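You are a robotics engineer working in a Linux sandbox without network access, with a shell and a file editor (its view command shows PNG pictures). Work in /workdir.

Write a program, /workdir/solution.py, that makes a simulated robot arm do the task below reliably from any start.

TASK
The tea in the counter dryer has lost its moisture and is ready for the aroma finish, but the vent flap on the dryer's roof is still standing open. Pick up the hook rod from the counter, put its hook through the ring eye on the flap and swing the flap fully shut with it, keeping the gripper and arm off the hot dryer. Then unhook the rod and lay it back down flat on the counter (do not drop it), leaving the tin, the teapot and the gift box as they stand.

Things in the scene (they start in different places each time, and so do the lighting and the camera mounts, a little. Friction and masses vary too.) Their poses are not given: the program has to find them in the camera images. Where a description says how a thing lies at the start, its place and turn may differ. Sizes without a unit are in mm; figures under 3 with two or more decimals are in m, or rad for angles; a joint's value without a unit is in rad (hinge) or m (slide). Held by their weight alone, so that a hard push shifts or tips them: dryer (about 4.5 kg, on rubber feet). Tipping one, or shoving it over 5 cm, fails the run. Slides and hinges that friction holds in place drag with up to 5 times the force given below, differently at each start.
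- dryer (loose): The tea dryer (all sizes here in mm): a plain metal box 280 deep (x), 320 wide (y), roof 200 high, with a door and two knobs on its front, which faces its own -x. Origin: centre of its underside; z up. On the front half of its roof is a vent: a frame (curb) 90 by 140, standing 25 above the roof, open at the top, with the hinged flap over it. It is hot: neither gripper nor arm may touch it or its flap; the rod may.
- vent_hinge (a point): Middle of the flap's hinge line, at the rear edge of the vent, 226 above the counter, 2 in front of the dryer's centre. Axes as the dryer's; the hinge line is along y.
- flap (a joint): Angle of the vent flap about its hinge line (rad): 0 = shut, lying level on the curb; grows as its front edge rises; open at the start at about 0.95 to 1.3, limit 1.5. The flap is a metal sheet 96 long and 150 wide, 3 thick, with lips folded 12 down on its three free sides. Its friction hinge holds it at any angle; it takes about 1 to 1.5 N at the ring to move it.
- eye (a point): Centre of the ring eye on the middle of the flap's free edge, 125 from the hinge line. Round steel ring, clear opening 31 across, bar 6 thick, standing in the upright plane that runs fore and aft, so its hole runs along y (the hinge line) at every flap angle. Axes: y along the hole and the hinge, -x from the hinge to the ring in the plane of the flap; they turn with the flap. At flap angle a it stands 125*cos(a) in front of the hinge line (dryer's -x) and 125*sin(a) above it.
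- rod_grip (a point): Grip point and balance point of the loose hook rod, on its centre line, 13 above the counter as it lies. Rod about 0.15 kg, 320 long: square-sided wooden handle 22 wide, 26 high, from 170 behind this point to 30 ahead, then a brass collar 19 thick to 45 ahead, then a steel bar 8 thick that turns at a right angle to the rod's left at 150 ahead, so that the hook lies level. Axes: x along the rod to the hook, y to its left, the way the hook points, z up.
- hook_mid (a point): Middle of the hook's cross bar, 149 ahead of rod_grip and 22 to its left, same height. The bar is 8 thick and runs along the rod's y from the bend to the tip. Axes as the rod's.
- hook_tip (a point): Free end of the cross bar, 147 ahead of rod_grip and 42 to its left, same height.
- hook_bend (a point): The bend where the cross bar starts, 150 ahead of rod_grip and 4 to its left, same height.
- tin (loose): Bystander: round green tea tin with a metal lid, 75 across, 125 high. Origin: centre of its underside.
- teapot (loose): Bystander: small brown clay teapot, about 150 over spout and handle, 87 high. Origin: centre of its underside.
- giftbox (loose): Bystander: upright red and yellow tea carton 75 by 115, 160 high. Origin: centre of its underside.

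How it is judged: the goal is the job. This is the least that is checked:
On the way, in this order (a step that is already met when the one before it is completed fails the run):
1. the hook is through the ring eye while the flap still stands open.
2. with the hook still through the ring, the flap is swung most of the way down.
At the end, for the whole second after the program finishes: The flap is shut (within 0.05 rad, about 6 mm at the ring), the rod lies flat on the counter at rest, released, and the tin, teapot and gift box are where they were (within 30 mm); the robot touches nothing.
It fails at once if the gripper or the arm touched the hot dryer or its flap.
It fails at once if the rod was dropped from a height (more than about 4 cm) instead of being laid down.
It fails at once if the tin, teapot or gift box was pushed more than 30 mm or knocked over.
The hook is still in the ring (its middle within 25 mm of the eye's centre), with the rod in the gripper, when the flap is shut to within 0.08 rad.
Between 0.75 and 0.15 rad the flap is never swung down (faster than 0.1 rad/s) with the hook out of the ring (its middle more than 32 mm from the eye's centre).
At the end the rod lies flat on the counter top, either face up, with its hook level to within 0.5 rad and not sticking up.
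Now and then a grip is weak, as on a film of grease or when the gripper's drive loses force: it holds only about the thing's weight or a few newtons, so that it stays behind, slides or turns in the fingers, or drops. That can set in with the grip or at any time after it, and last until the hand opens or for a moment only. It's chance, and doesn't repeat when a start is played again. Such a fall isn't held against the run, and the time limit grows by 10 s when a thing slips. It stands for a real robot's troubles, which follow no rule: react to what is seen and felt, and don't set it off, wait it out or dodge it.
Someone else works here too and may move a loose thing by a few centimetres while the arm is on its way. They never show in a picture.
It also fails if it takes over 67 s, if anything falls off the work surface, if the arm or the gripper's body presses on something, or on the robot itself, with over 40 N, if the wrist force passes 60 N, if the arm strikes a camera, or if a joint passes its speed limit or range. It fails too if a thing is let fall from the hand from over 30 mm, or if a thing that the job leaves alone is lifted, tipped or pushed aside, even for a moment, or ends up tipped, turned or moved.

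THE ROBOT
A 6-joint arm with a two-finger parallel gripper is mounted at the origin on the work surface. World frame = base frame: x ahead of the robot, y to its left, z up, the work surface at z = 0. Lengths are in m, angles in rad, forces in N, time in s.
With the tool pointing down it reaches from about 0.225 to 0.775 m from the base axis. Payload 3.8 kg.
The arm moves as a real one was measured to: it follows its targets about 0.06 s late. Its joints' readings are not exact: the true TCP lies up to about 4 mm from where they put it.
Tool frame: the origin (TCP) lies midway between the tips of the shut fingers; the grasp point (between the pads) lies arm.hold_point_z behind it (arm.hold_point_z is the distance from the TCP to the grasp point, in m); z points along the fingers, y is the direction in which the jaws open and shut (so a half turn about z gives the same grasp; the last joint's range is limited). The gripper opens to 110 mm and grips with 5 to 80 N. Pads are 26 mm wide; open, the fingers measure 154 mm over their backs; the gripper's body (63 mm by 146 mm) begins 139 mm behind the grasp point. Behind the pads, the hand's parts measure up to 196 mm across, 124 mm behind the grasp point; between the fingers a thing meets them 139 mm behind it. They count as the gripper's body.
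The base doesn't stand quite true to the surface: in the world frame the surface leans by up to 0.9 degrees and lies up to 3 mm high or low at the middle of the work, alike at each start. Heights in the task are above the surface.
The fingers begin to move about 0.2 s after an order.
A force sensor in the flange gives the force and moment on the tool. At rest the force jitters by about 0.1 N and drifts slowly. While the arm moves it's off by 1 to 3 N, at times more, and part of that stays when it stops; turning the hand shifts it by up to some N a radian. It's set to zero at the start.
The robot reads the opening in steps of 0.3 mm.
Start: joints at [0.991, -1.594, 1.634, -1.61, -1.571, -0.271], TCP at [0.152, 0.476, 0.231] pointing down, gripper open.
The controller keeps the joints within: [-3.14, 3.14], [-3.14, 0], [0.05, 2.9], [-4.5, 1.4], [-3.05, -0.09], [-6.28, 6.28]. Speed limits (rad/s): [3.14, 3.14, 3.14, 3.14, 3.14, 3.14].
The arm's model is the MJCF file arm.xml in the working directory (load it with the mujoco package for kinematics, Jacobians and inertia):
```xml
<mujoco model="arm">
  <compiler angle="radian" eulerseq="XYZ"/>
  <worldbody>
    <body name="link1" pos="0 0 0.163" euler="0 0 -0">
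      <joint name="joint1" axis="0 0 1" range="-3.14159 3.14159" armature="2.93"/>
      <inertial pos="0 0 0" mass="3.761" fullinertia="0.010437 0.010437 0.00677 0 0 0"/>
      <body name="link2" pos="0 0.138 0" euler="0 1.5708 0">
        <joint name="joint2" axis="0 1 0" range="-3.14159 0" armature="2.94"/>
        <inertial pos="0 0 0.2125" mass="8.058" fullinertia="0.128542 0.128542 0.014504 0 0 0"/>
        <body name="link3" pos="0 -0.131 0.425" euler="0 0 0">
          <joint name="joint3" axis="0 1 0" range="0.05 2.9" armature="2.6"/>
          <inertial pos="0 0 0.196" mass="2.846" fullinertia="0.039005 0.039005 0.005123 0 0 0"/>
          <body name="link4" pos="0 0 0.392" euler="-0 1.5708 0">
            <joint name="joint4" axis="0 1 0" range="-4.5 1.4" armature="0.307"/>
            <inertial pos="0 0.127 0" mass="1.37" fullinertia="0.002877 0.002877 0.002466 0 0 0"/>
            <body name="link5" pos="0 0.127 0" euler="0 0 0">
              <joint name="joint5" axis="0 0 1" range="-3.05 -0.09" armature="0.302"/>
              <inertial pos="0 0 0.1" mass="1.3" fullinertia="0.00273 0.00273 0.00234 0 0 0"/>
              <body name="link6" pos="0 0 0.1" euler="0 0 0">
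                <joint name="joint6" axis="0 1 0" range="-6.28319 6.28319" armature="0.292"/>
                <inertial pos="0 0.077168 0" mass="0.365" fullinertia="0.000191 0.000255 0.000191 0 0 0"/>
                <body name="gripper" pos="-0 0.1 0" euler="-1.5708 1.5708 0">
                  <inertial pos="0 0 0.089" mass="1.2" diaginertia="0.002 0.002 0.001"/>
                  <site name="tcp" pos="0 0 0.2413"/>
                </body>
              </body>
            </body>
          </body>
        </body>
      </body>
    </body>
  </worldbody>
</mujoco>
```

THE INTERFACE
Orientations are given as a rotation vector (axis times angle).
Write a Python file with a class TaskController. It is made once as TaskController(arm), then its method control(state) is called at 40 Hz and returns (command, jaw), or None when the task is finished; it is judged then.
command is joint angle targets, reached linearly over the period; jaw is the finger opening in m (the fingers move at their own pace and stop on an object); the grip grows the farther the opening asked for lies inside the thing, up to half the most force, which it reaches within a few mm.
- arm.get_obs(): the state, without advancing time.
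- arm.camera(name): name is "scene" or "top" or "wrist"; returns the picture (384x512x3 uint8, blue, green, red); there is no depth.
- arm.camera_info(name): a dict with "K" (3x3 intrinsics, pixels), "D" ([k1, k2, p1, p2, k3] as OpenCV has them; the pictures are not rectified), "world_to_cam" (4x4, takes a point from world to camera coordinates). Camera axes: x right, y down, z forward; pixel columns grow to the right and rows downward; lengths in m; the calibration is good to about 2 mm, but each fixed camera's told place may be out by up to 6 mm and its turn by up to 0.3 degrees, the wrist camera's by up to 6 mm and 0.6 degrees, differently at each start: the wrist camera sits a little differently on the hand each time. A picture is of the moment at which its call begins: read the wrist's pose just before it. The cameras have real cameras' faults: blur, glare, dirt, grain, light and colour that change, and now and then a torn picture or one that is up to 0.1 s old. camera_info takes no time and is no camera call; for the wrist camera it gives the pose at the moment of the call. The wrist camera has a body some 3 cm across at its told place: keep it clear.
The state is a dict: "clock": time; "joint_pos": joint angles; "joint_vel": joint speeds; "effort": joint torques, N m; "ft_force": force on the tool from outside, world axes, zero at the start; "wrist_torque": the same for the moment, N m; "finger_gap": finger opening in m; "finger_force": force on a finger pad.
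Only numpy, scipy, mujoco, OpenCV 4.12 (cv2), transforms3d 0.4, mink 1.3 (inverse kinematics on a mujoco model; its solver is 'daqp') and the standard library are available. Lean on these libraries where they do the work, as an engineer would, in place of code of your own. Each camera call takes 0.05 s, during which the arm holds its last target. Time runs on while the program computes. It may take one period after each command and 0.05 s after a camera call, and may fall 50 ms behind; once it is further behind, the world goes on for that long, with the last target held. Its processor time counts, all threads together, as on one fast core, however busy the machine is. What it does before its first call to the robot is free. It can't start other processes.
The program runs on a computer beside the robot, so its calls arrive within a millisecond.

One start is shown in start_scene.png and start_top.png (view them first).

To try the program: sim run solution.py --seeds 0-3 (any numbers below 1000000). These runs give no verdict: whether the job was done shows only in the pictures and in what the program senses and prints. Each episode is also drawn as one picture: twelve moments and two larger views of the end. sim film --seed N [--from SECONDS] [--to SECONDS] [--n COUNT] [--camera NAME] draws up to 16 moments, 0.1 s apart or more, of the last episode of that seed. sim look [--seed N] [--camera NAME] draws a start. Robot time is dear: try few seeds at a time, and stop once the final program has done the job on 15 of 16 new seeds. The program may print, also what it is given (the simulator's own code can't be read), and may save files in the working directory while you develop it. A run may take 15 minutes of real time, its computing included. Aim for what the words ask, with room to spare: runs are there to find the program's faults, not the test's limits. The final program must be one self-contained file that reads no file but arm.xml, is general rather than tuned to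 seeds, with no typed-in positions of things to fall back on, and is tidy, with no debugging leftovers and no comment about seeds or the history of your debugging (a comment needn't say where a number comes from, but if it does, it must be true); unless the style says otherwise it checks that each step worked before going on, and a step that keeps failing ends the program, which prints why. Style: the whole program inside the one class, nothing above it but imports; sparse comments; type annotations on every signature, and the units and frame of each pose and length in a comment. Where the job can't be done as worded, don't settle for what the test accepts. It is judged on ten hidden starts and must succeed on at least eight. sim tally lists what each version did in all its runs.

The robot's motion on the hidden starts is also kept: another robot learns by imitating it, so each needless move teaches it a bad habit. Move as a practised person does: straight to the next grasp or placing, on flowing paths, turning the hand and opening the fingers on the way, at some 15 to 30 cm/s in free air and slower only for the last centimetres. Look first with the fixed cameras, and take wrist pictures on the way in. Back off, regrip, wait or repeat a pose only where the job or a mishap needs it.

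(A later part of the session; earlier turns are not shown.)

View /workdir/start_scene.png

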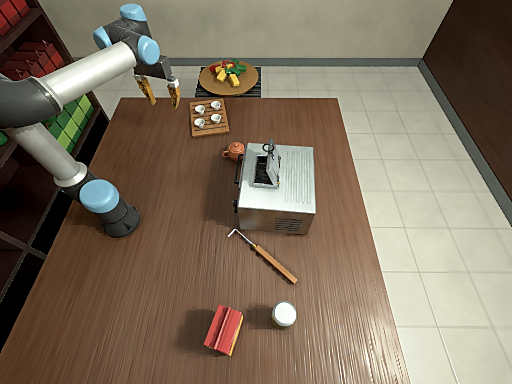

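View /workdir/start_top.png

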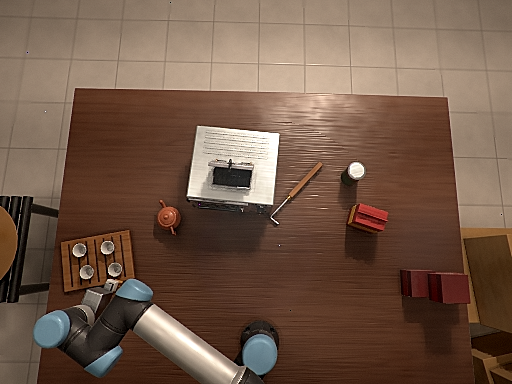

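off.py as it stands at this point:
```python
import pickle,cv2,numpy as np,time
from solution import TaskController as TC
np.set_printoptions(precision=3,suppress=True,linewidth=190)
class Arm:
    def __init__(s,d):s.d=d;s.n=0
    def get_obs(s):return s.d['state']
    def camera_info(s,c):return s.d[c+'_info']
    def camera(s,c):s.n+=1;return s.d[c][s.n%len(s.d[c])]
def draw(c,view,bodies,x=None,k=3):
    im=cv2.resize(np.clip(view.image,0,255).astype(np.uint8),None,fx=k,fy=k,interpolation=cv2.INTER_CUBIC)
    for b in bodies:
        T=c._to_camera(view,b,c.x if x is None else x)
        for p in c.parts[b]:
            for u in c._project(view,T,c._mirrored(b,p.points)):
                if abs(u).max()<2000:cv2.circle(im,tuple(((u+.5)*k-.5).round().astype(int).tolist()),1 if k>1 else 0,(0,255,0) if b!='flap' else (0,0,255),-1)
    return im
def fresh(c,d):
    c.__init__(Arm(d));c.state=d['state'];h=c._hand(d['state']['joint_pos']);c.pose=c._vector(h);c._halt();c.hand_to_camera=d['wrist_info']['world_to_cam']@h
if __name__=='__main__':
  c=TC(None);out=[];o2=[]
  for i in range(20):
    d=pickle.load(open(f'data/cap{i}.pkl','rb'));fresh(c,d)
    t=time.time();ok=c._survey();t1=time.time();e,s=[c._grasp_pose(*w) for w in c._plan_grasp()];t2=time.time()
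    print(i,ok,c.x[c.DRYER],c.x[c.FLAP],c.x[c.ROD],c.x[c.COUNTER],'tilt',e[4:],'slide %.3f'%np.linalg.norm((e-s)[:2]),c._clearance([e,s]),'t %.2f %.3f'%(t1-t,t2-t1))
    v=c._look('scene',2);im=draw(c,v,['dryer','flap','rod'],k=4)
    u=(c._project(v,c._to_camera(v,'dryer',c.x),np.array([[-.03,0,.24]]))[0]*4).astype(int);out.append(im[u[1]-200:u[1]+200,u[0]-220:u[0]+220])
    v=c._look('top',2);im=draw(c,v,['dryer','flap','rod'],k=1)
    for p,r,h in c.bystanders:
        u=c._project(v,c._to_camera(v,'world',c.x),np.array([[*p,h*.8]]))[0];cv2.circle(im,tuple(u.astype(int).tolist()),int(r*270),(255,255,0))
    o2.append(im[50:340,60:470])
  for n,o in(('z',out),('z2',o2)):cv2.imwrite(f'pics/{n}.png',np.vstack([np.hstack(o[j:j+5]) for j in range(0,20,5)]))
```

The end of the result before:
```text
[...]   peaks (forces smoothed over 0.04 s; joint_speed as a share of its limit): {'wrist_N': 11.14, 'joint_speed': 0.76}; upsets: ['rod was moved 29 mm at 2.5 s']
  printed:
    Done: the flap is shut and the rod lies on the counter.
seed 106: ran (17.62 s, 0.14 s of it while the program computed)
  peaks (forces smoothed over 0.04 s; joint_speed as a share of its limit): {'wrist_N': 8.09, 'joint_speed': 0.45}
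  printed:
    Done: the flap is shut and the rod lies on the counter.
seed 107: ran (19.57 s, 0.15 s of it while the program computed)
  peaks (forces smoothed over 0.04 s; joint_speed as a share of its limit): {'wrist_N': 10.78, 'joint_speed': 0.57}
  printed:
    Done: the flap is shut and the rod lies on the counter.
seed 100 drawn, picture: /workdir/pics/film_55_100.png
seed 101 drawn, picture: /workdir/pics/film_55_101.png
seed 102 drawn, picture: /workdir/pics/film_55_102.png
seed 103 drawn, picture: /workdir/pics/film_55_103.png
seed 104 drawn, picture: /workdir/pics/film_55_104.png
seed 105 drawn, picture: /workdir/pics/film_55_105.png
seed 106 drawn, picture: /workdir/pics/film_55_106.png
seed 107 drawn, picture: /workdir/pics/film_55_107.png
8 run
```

```bash
cd /workdir; sim run solution.py --seeds 108-115 | grep -v drawn; cat > ends.py <<'E'
import cv2,glob,numpy as np,sys
for n,rg in(('z',range(100,108)),('z2',range(108,116))):
    ims=[]
    for s in rg:
        im=cv2.imread(sorted(glob.glob(f'pics/film_*_{s}.png'))[-1])
        a=cv2.resize(im[30:210,60:260],(400,360),interpolation=cv2.INTER_CUBIC);b=cv2.resize(im[480:660,960:1160],(400,360),interpolation=cv2.INTER_CUBIC)
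        t=np.hstack([a,b,im[740:1100,720:1080]]);cv2.putText(t,str(s),(5,25),0,.8,(0,255,255),2);ims.append(t)
    cv2.imwrite(f'pics/{n}.png',np.vstack([np.hstack(ims[j:j+2]) for j in range(0,8,2)]))
E
python ends.py
```

View /workdir/pics/z.png

View /workdir/pics/z2.png

```text
seed 108: ran (17.69 s, 0.14 s of it while the program computed)
  peaks (forces smoothed over 0.04 s; joint_speed as a share of its limit): {'wrist_N': 7.62, 'joint_speed': 0.76}; upsets: ['rod was moved 27 mm at 2.1 s']
  printed:
    Done: the flap is shut and the rod lies on the counter.
seed 109: ran (17.62 s, 0.15 s of it while the program computed)
  peaks (forces smoothed over 0.04 s; joint_speed as a share of its limit): {'wrist_N': 7.86, 'joint_speed': 0.76}
  printed:
    Done: the flap is shut and the rod lies on the counter.
seed 110: ran (18.86 s, 0.16 s of it while the program computed)
  peaks (forces smoothed over 0.04 s; joint_speed as a share of its limit): {'wrist_N': 11.14, 'joint_speed': 0.29}
  printed:
    Done: the flap is shut and the rod lies on the counter.
seed 111: ran (19.69 s, 0.17 s of it while the program computed)
  peaks (forces smoothed over 0.04 s; joint_speed as a share of its limit): {'wrist_N': 8.57, 'joint_speed': 0.56}
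  printed:
    Done: the flap is shut and the rod lies on the counter.
seed 112: ran (18.98 s, 0.13 s of it while the program computed)
  peaks (forces smoothed over 0.04 s; joint_speed as a share of its limit): {'wrist_N': 8.73, 'joint_speed': 0.42}
  printed:
    Done: the flap is shut and the rod lies on the counter.
seed 113: ran (17.47 s, 0.12 s of it while the program computed)
  peaks (forces smoothed over 0.04 s; joint_speed as a share of its limit): {'wrist_N': 11.14, 'joint_speed': 0.3}
  printed:
    Done: the flap is shut and the rod lies on the counter.
seed 114: ran (18.15 s, 0.15 s of it while the program computed)
  peaks (forces smoothed over 0.04 s; joint_speed as a share of its limit): {'wrist_N': 14.76, 'joint_speed': 0.49}
  printed:
    Done: the flap is shut and the rod lies on the counter.
seed 115: ran (17.92 s, 0.14 s of it while the program computed)
  peaks (forces smoothed over 0.04 s; joint_speed as a share of its limit): {'wrist_N': 9.89, 'joint_speed': 0.37}
  printed:
    Done: the flap is shut and the rod lies on the counter.
8 run
```

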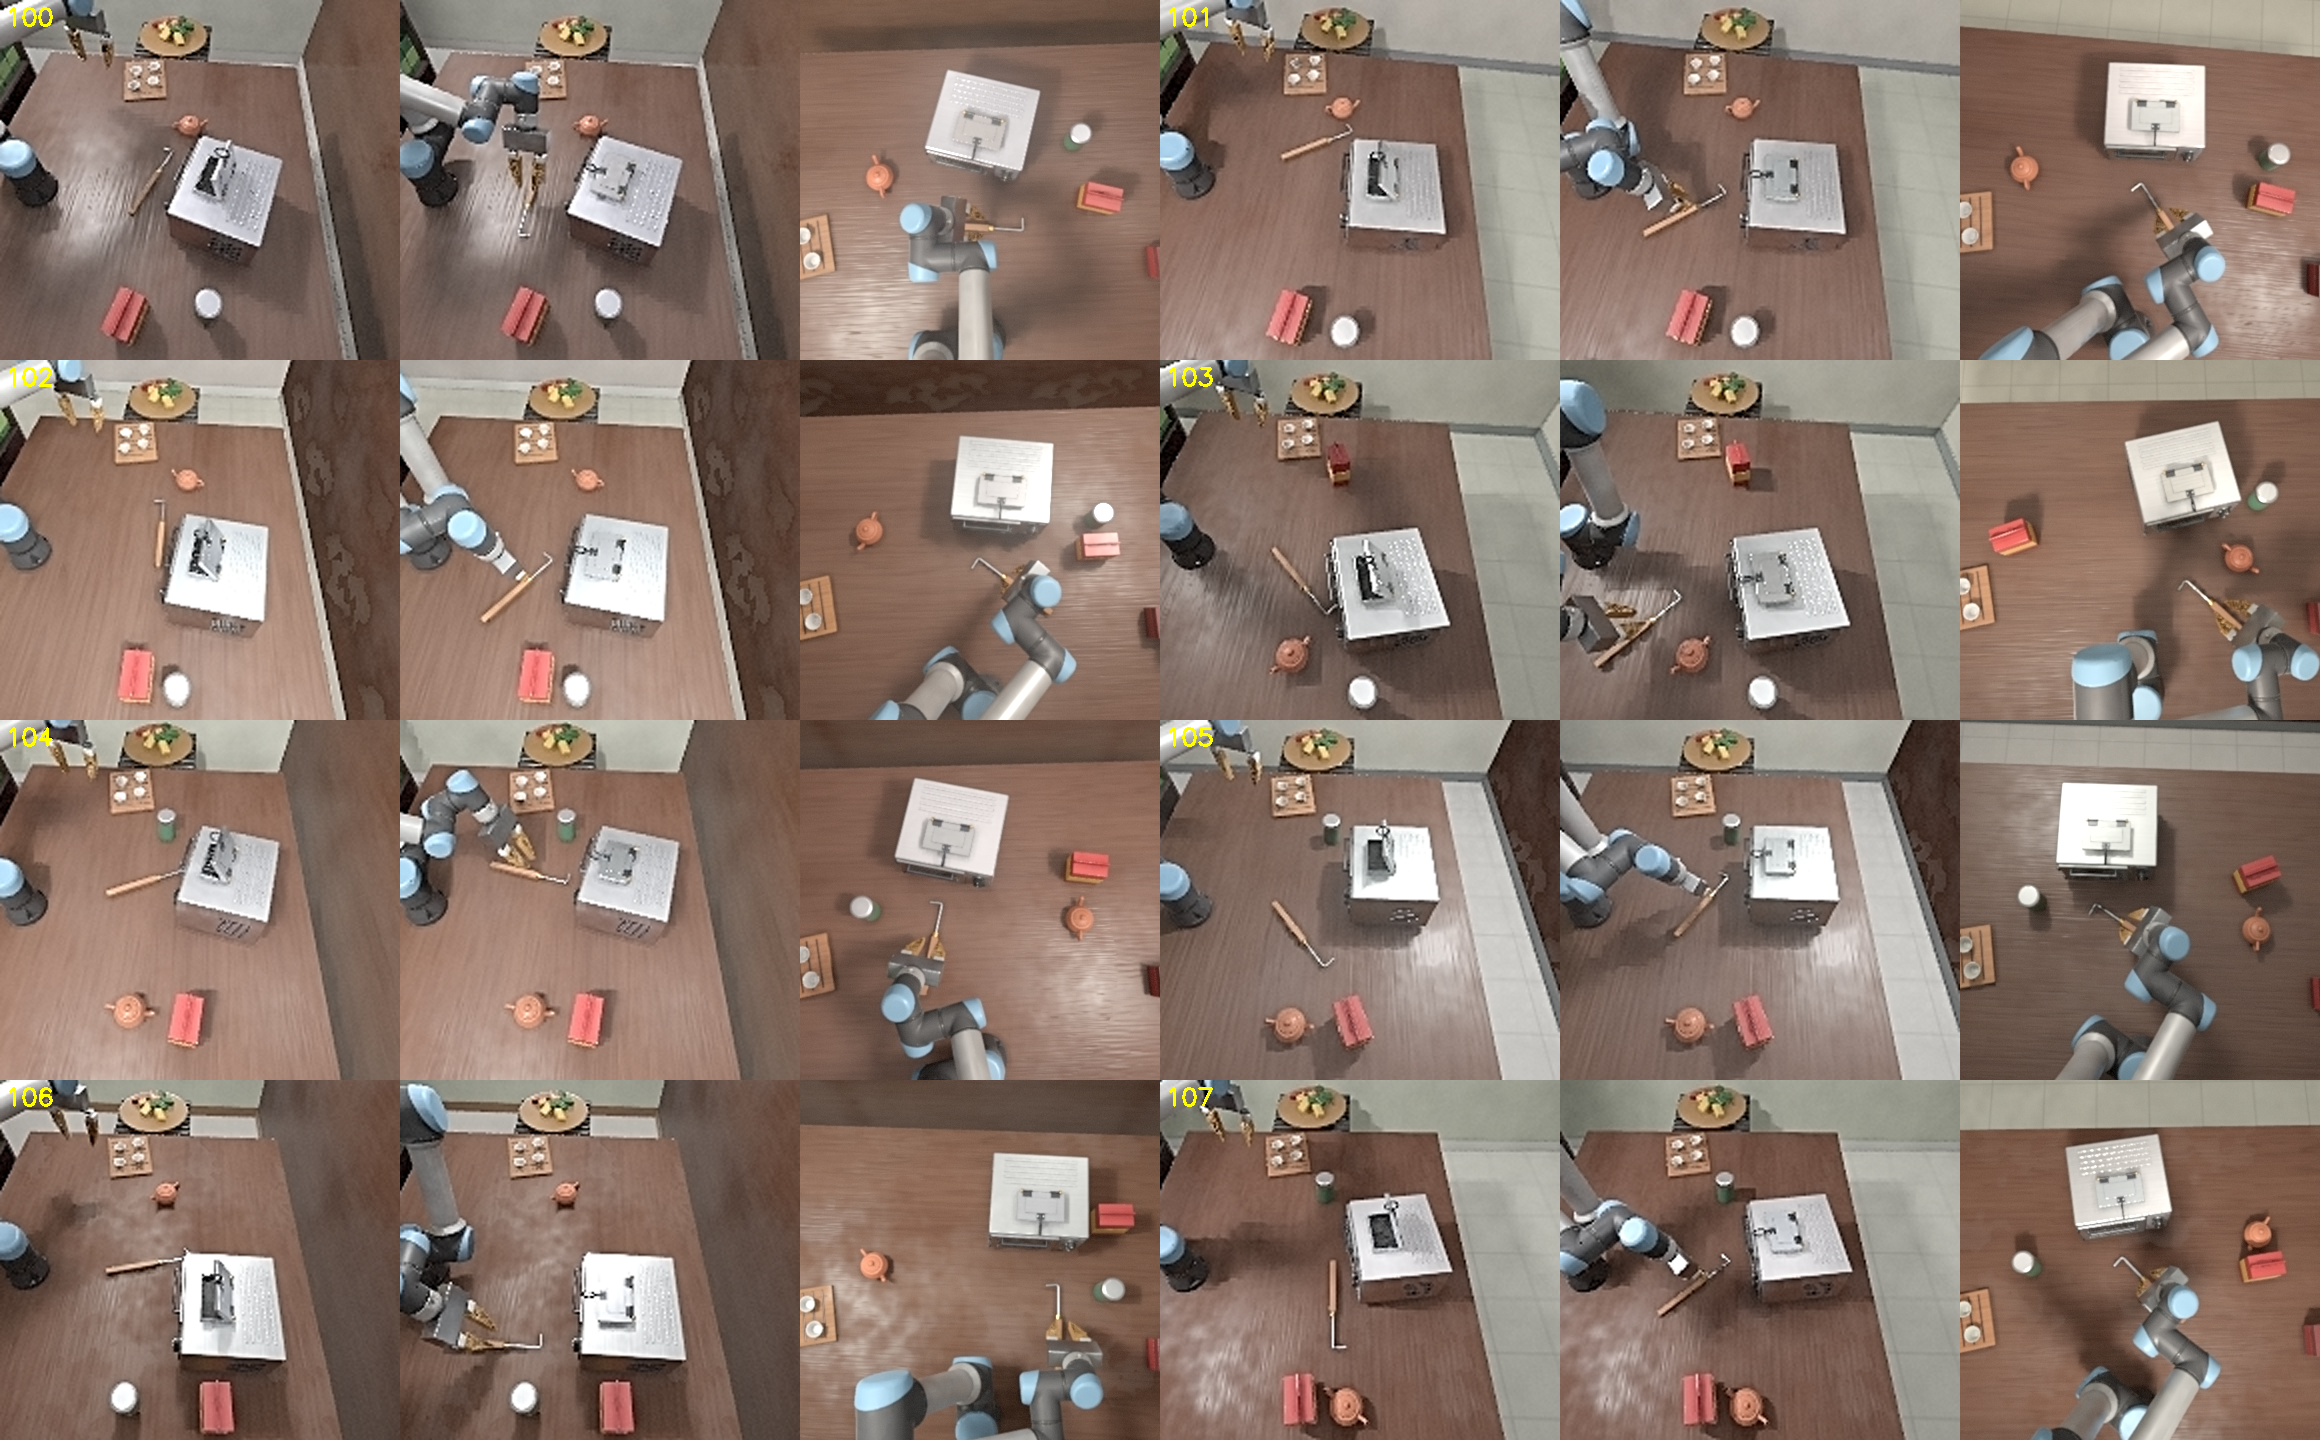

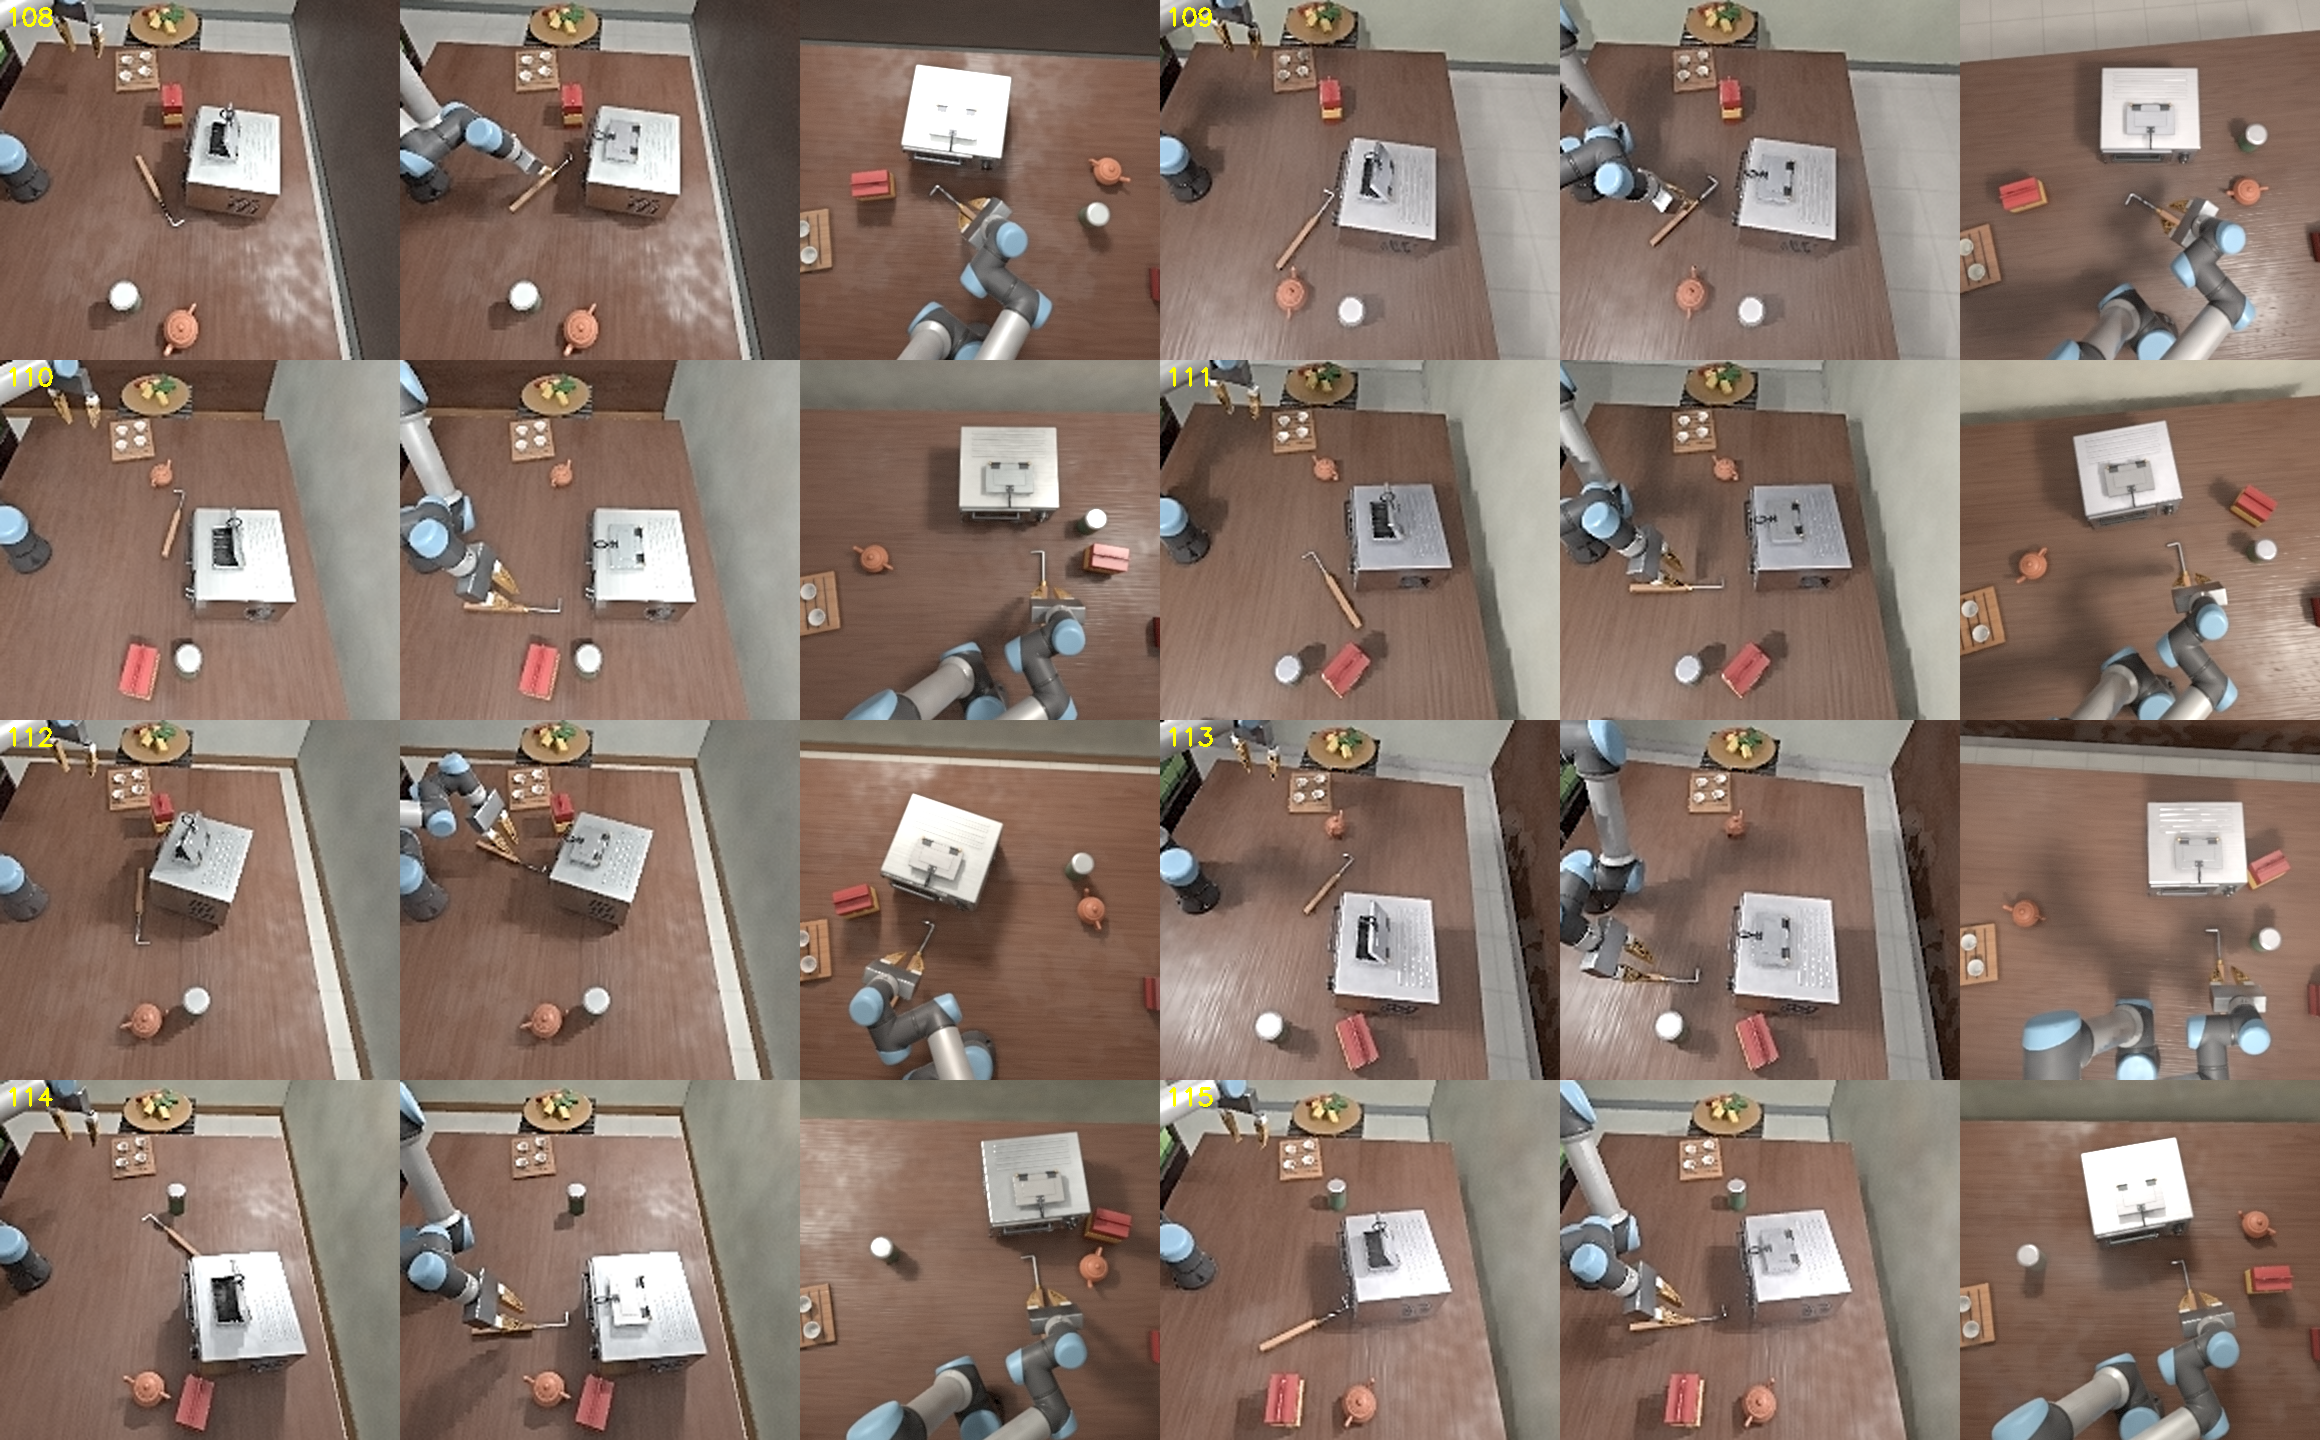

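```bash
cd /workdir; sim tally | tail -25; mkdir -p scratch; mv cap.py dbg.py ends.py exp?.py fc.py hookeval.py inj.txt mk.py mont.py off.py old1.py p1.py paths.py show.py stats.py t?.py v?.py data scratch/; rm -rf __pycache__; ls; grep -niE "seed|debug|open\(" solution.py
```

```text
version 1, cap.py: 20 runs, on seeds 0-19; peak wrist force 0 N, highest fall 0 mm, largest shift of a thing to be left alone 0 mm
version 2, exp1.py: 1 runs, on seeds 10; peak wrist force 6 N, highest fall 0 mm, largest shift of a thing to be left alone 0 mm
version 3, exp2.py: 1 runs, on seeds 14; peak wrist force 9 N, highest fall 0 mm, largest shift of a thing to be left alone 0 mm
version 4, exp3.py: 1 runs, on seeds 10; peak wrist force 6 N, highest fall 1 mm, largest shift of a thing to be left alone 0 mm
version 5, dbg.py: 1 runs, on seeds 10; peak wrist force 21 N, highest fall 0 mm, largest shift of a thing to be left alone 0 mm
version 6, dbg.py: 4 runs, on seeds 0-2,14; peak wrist force 14 N, highest fall 0 mm, largest shift of a thing to be left alone 0 mm
version 7, dbg.py: 7 runs, on seeds 3-9; peak wrist force 13 N, highest fall 0 mm, largest shift of a thing to be left alone 0 mm
version 8, dbg.py: 4 runs, on seeds 4-5,7-8; peak wrist force 13 N, highest fall 181 mm, largest shift of a thing to be left alone 0 mm
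version 9, dbg.py: 8 runs, on seeds 11-13,20-24; peak wrist force 17 N, highest fall 0 mm, largest shift of a thing to be left alone 143 mm
version 10, solution.py as it stands: 16 runs, on seeds 100-115; peak wrist force 15 N, highest fall 0 mm, largest shift of a thing to be left alone 0 mm
arm.xml
pics
scratch
solution.py
start_scene.png
start_top.png
```

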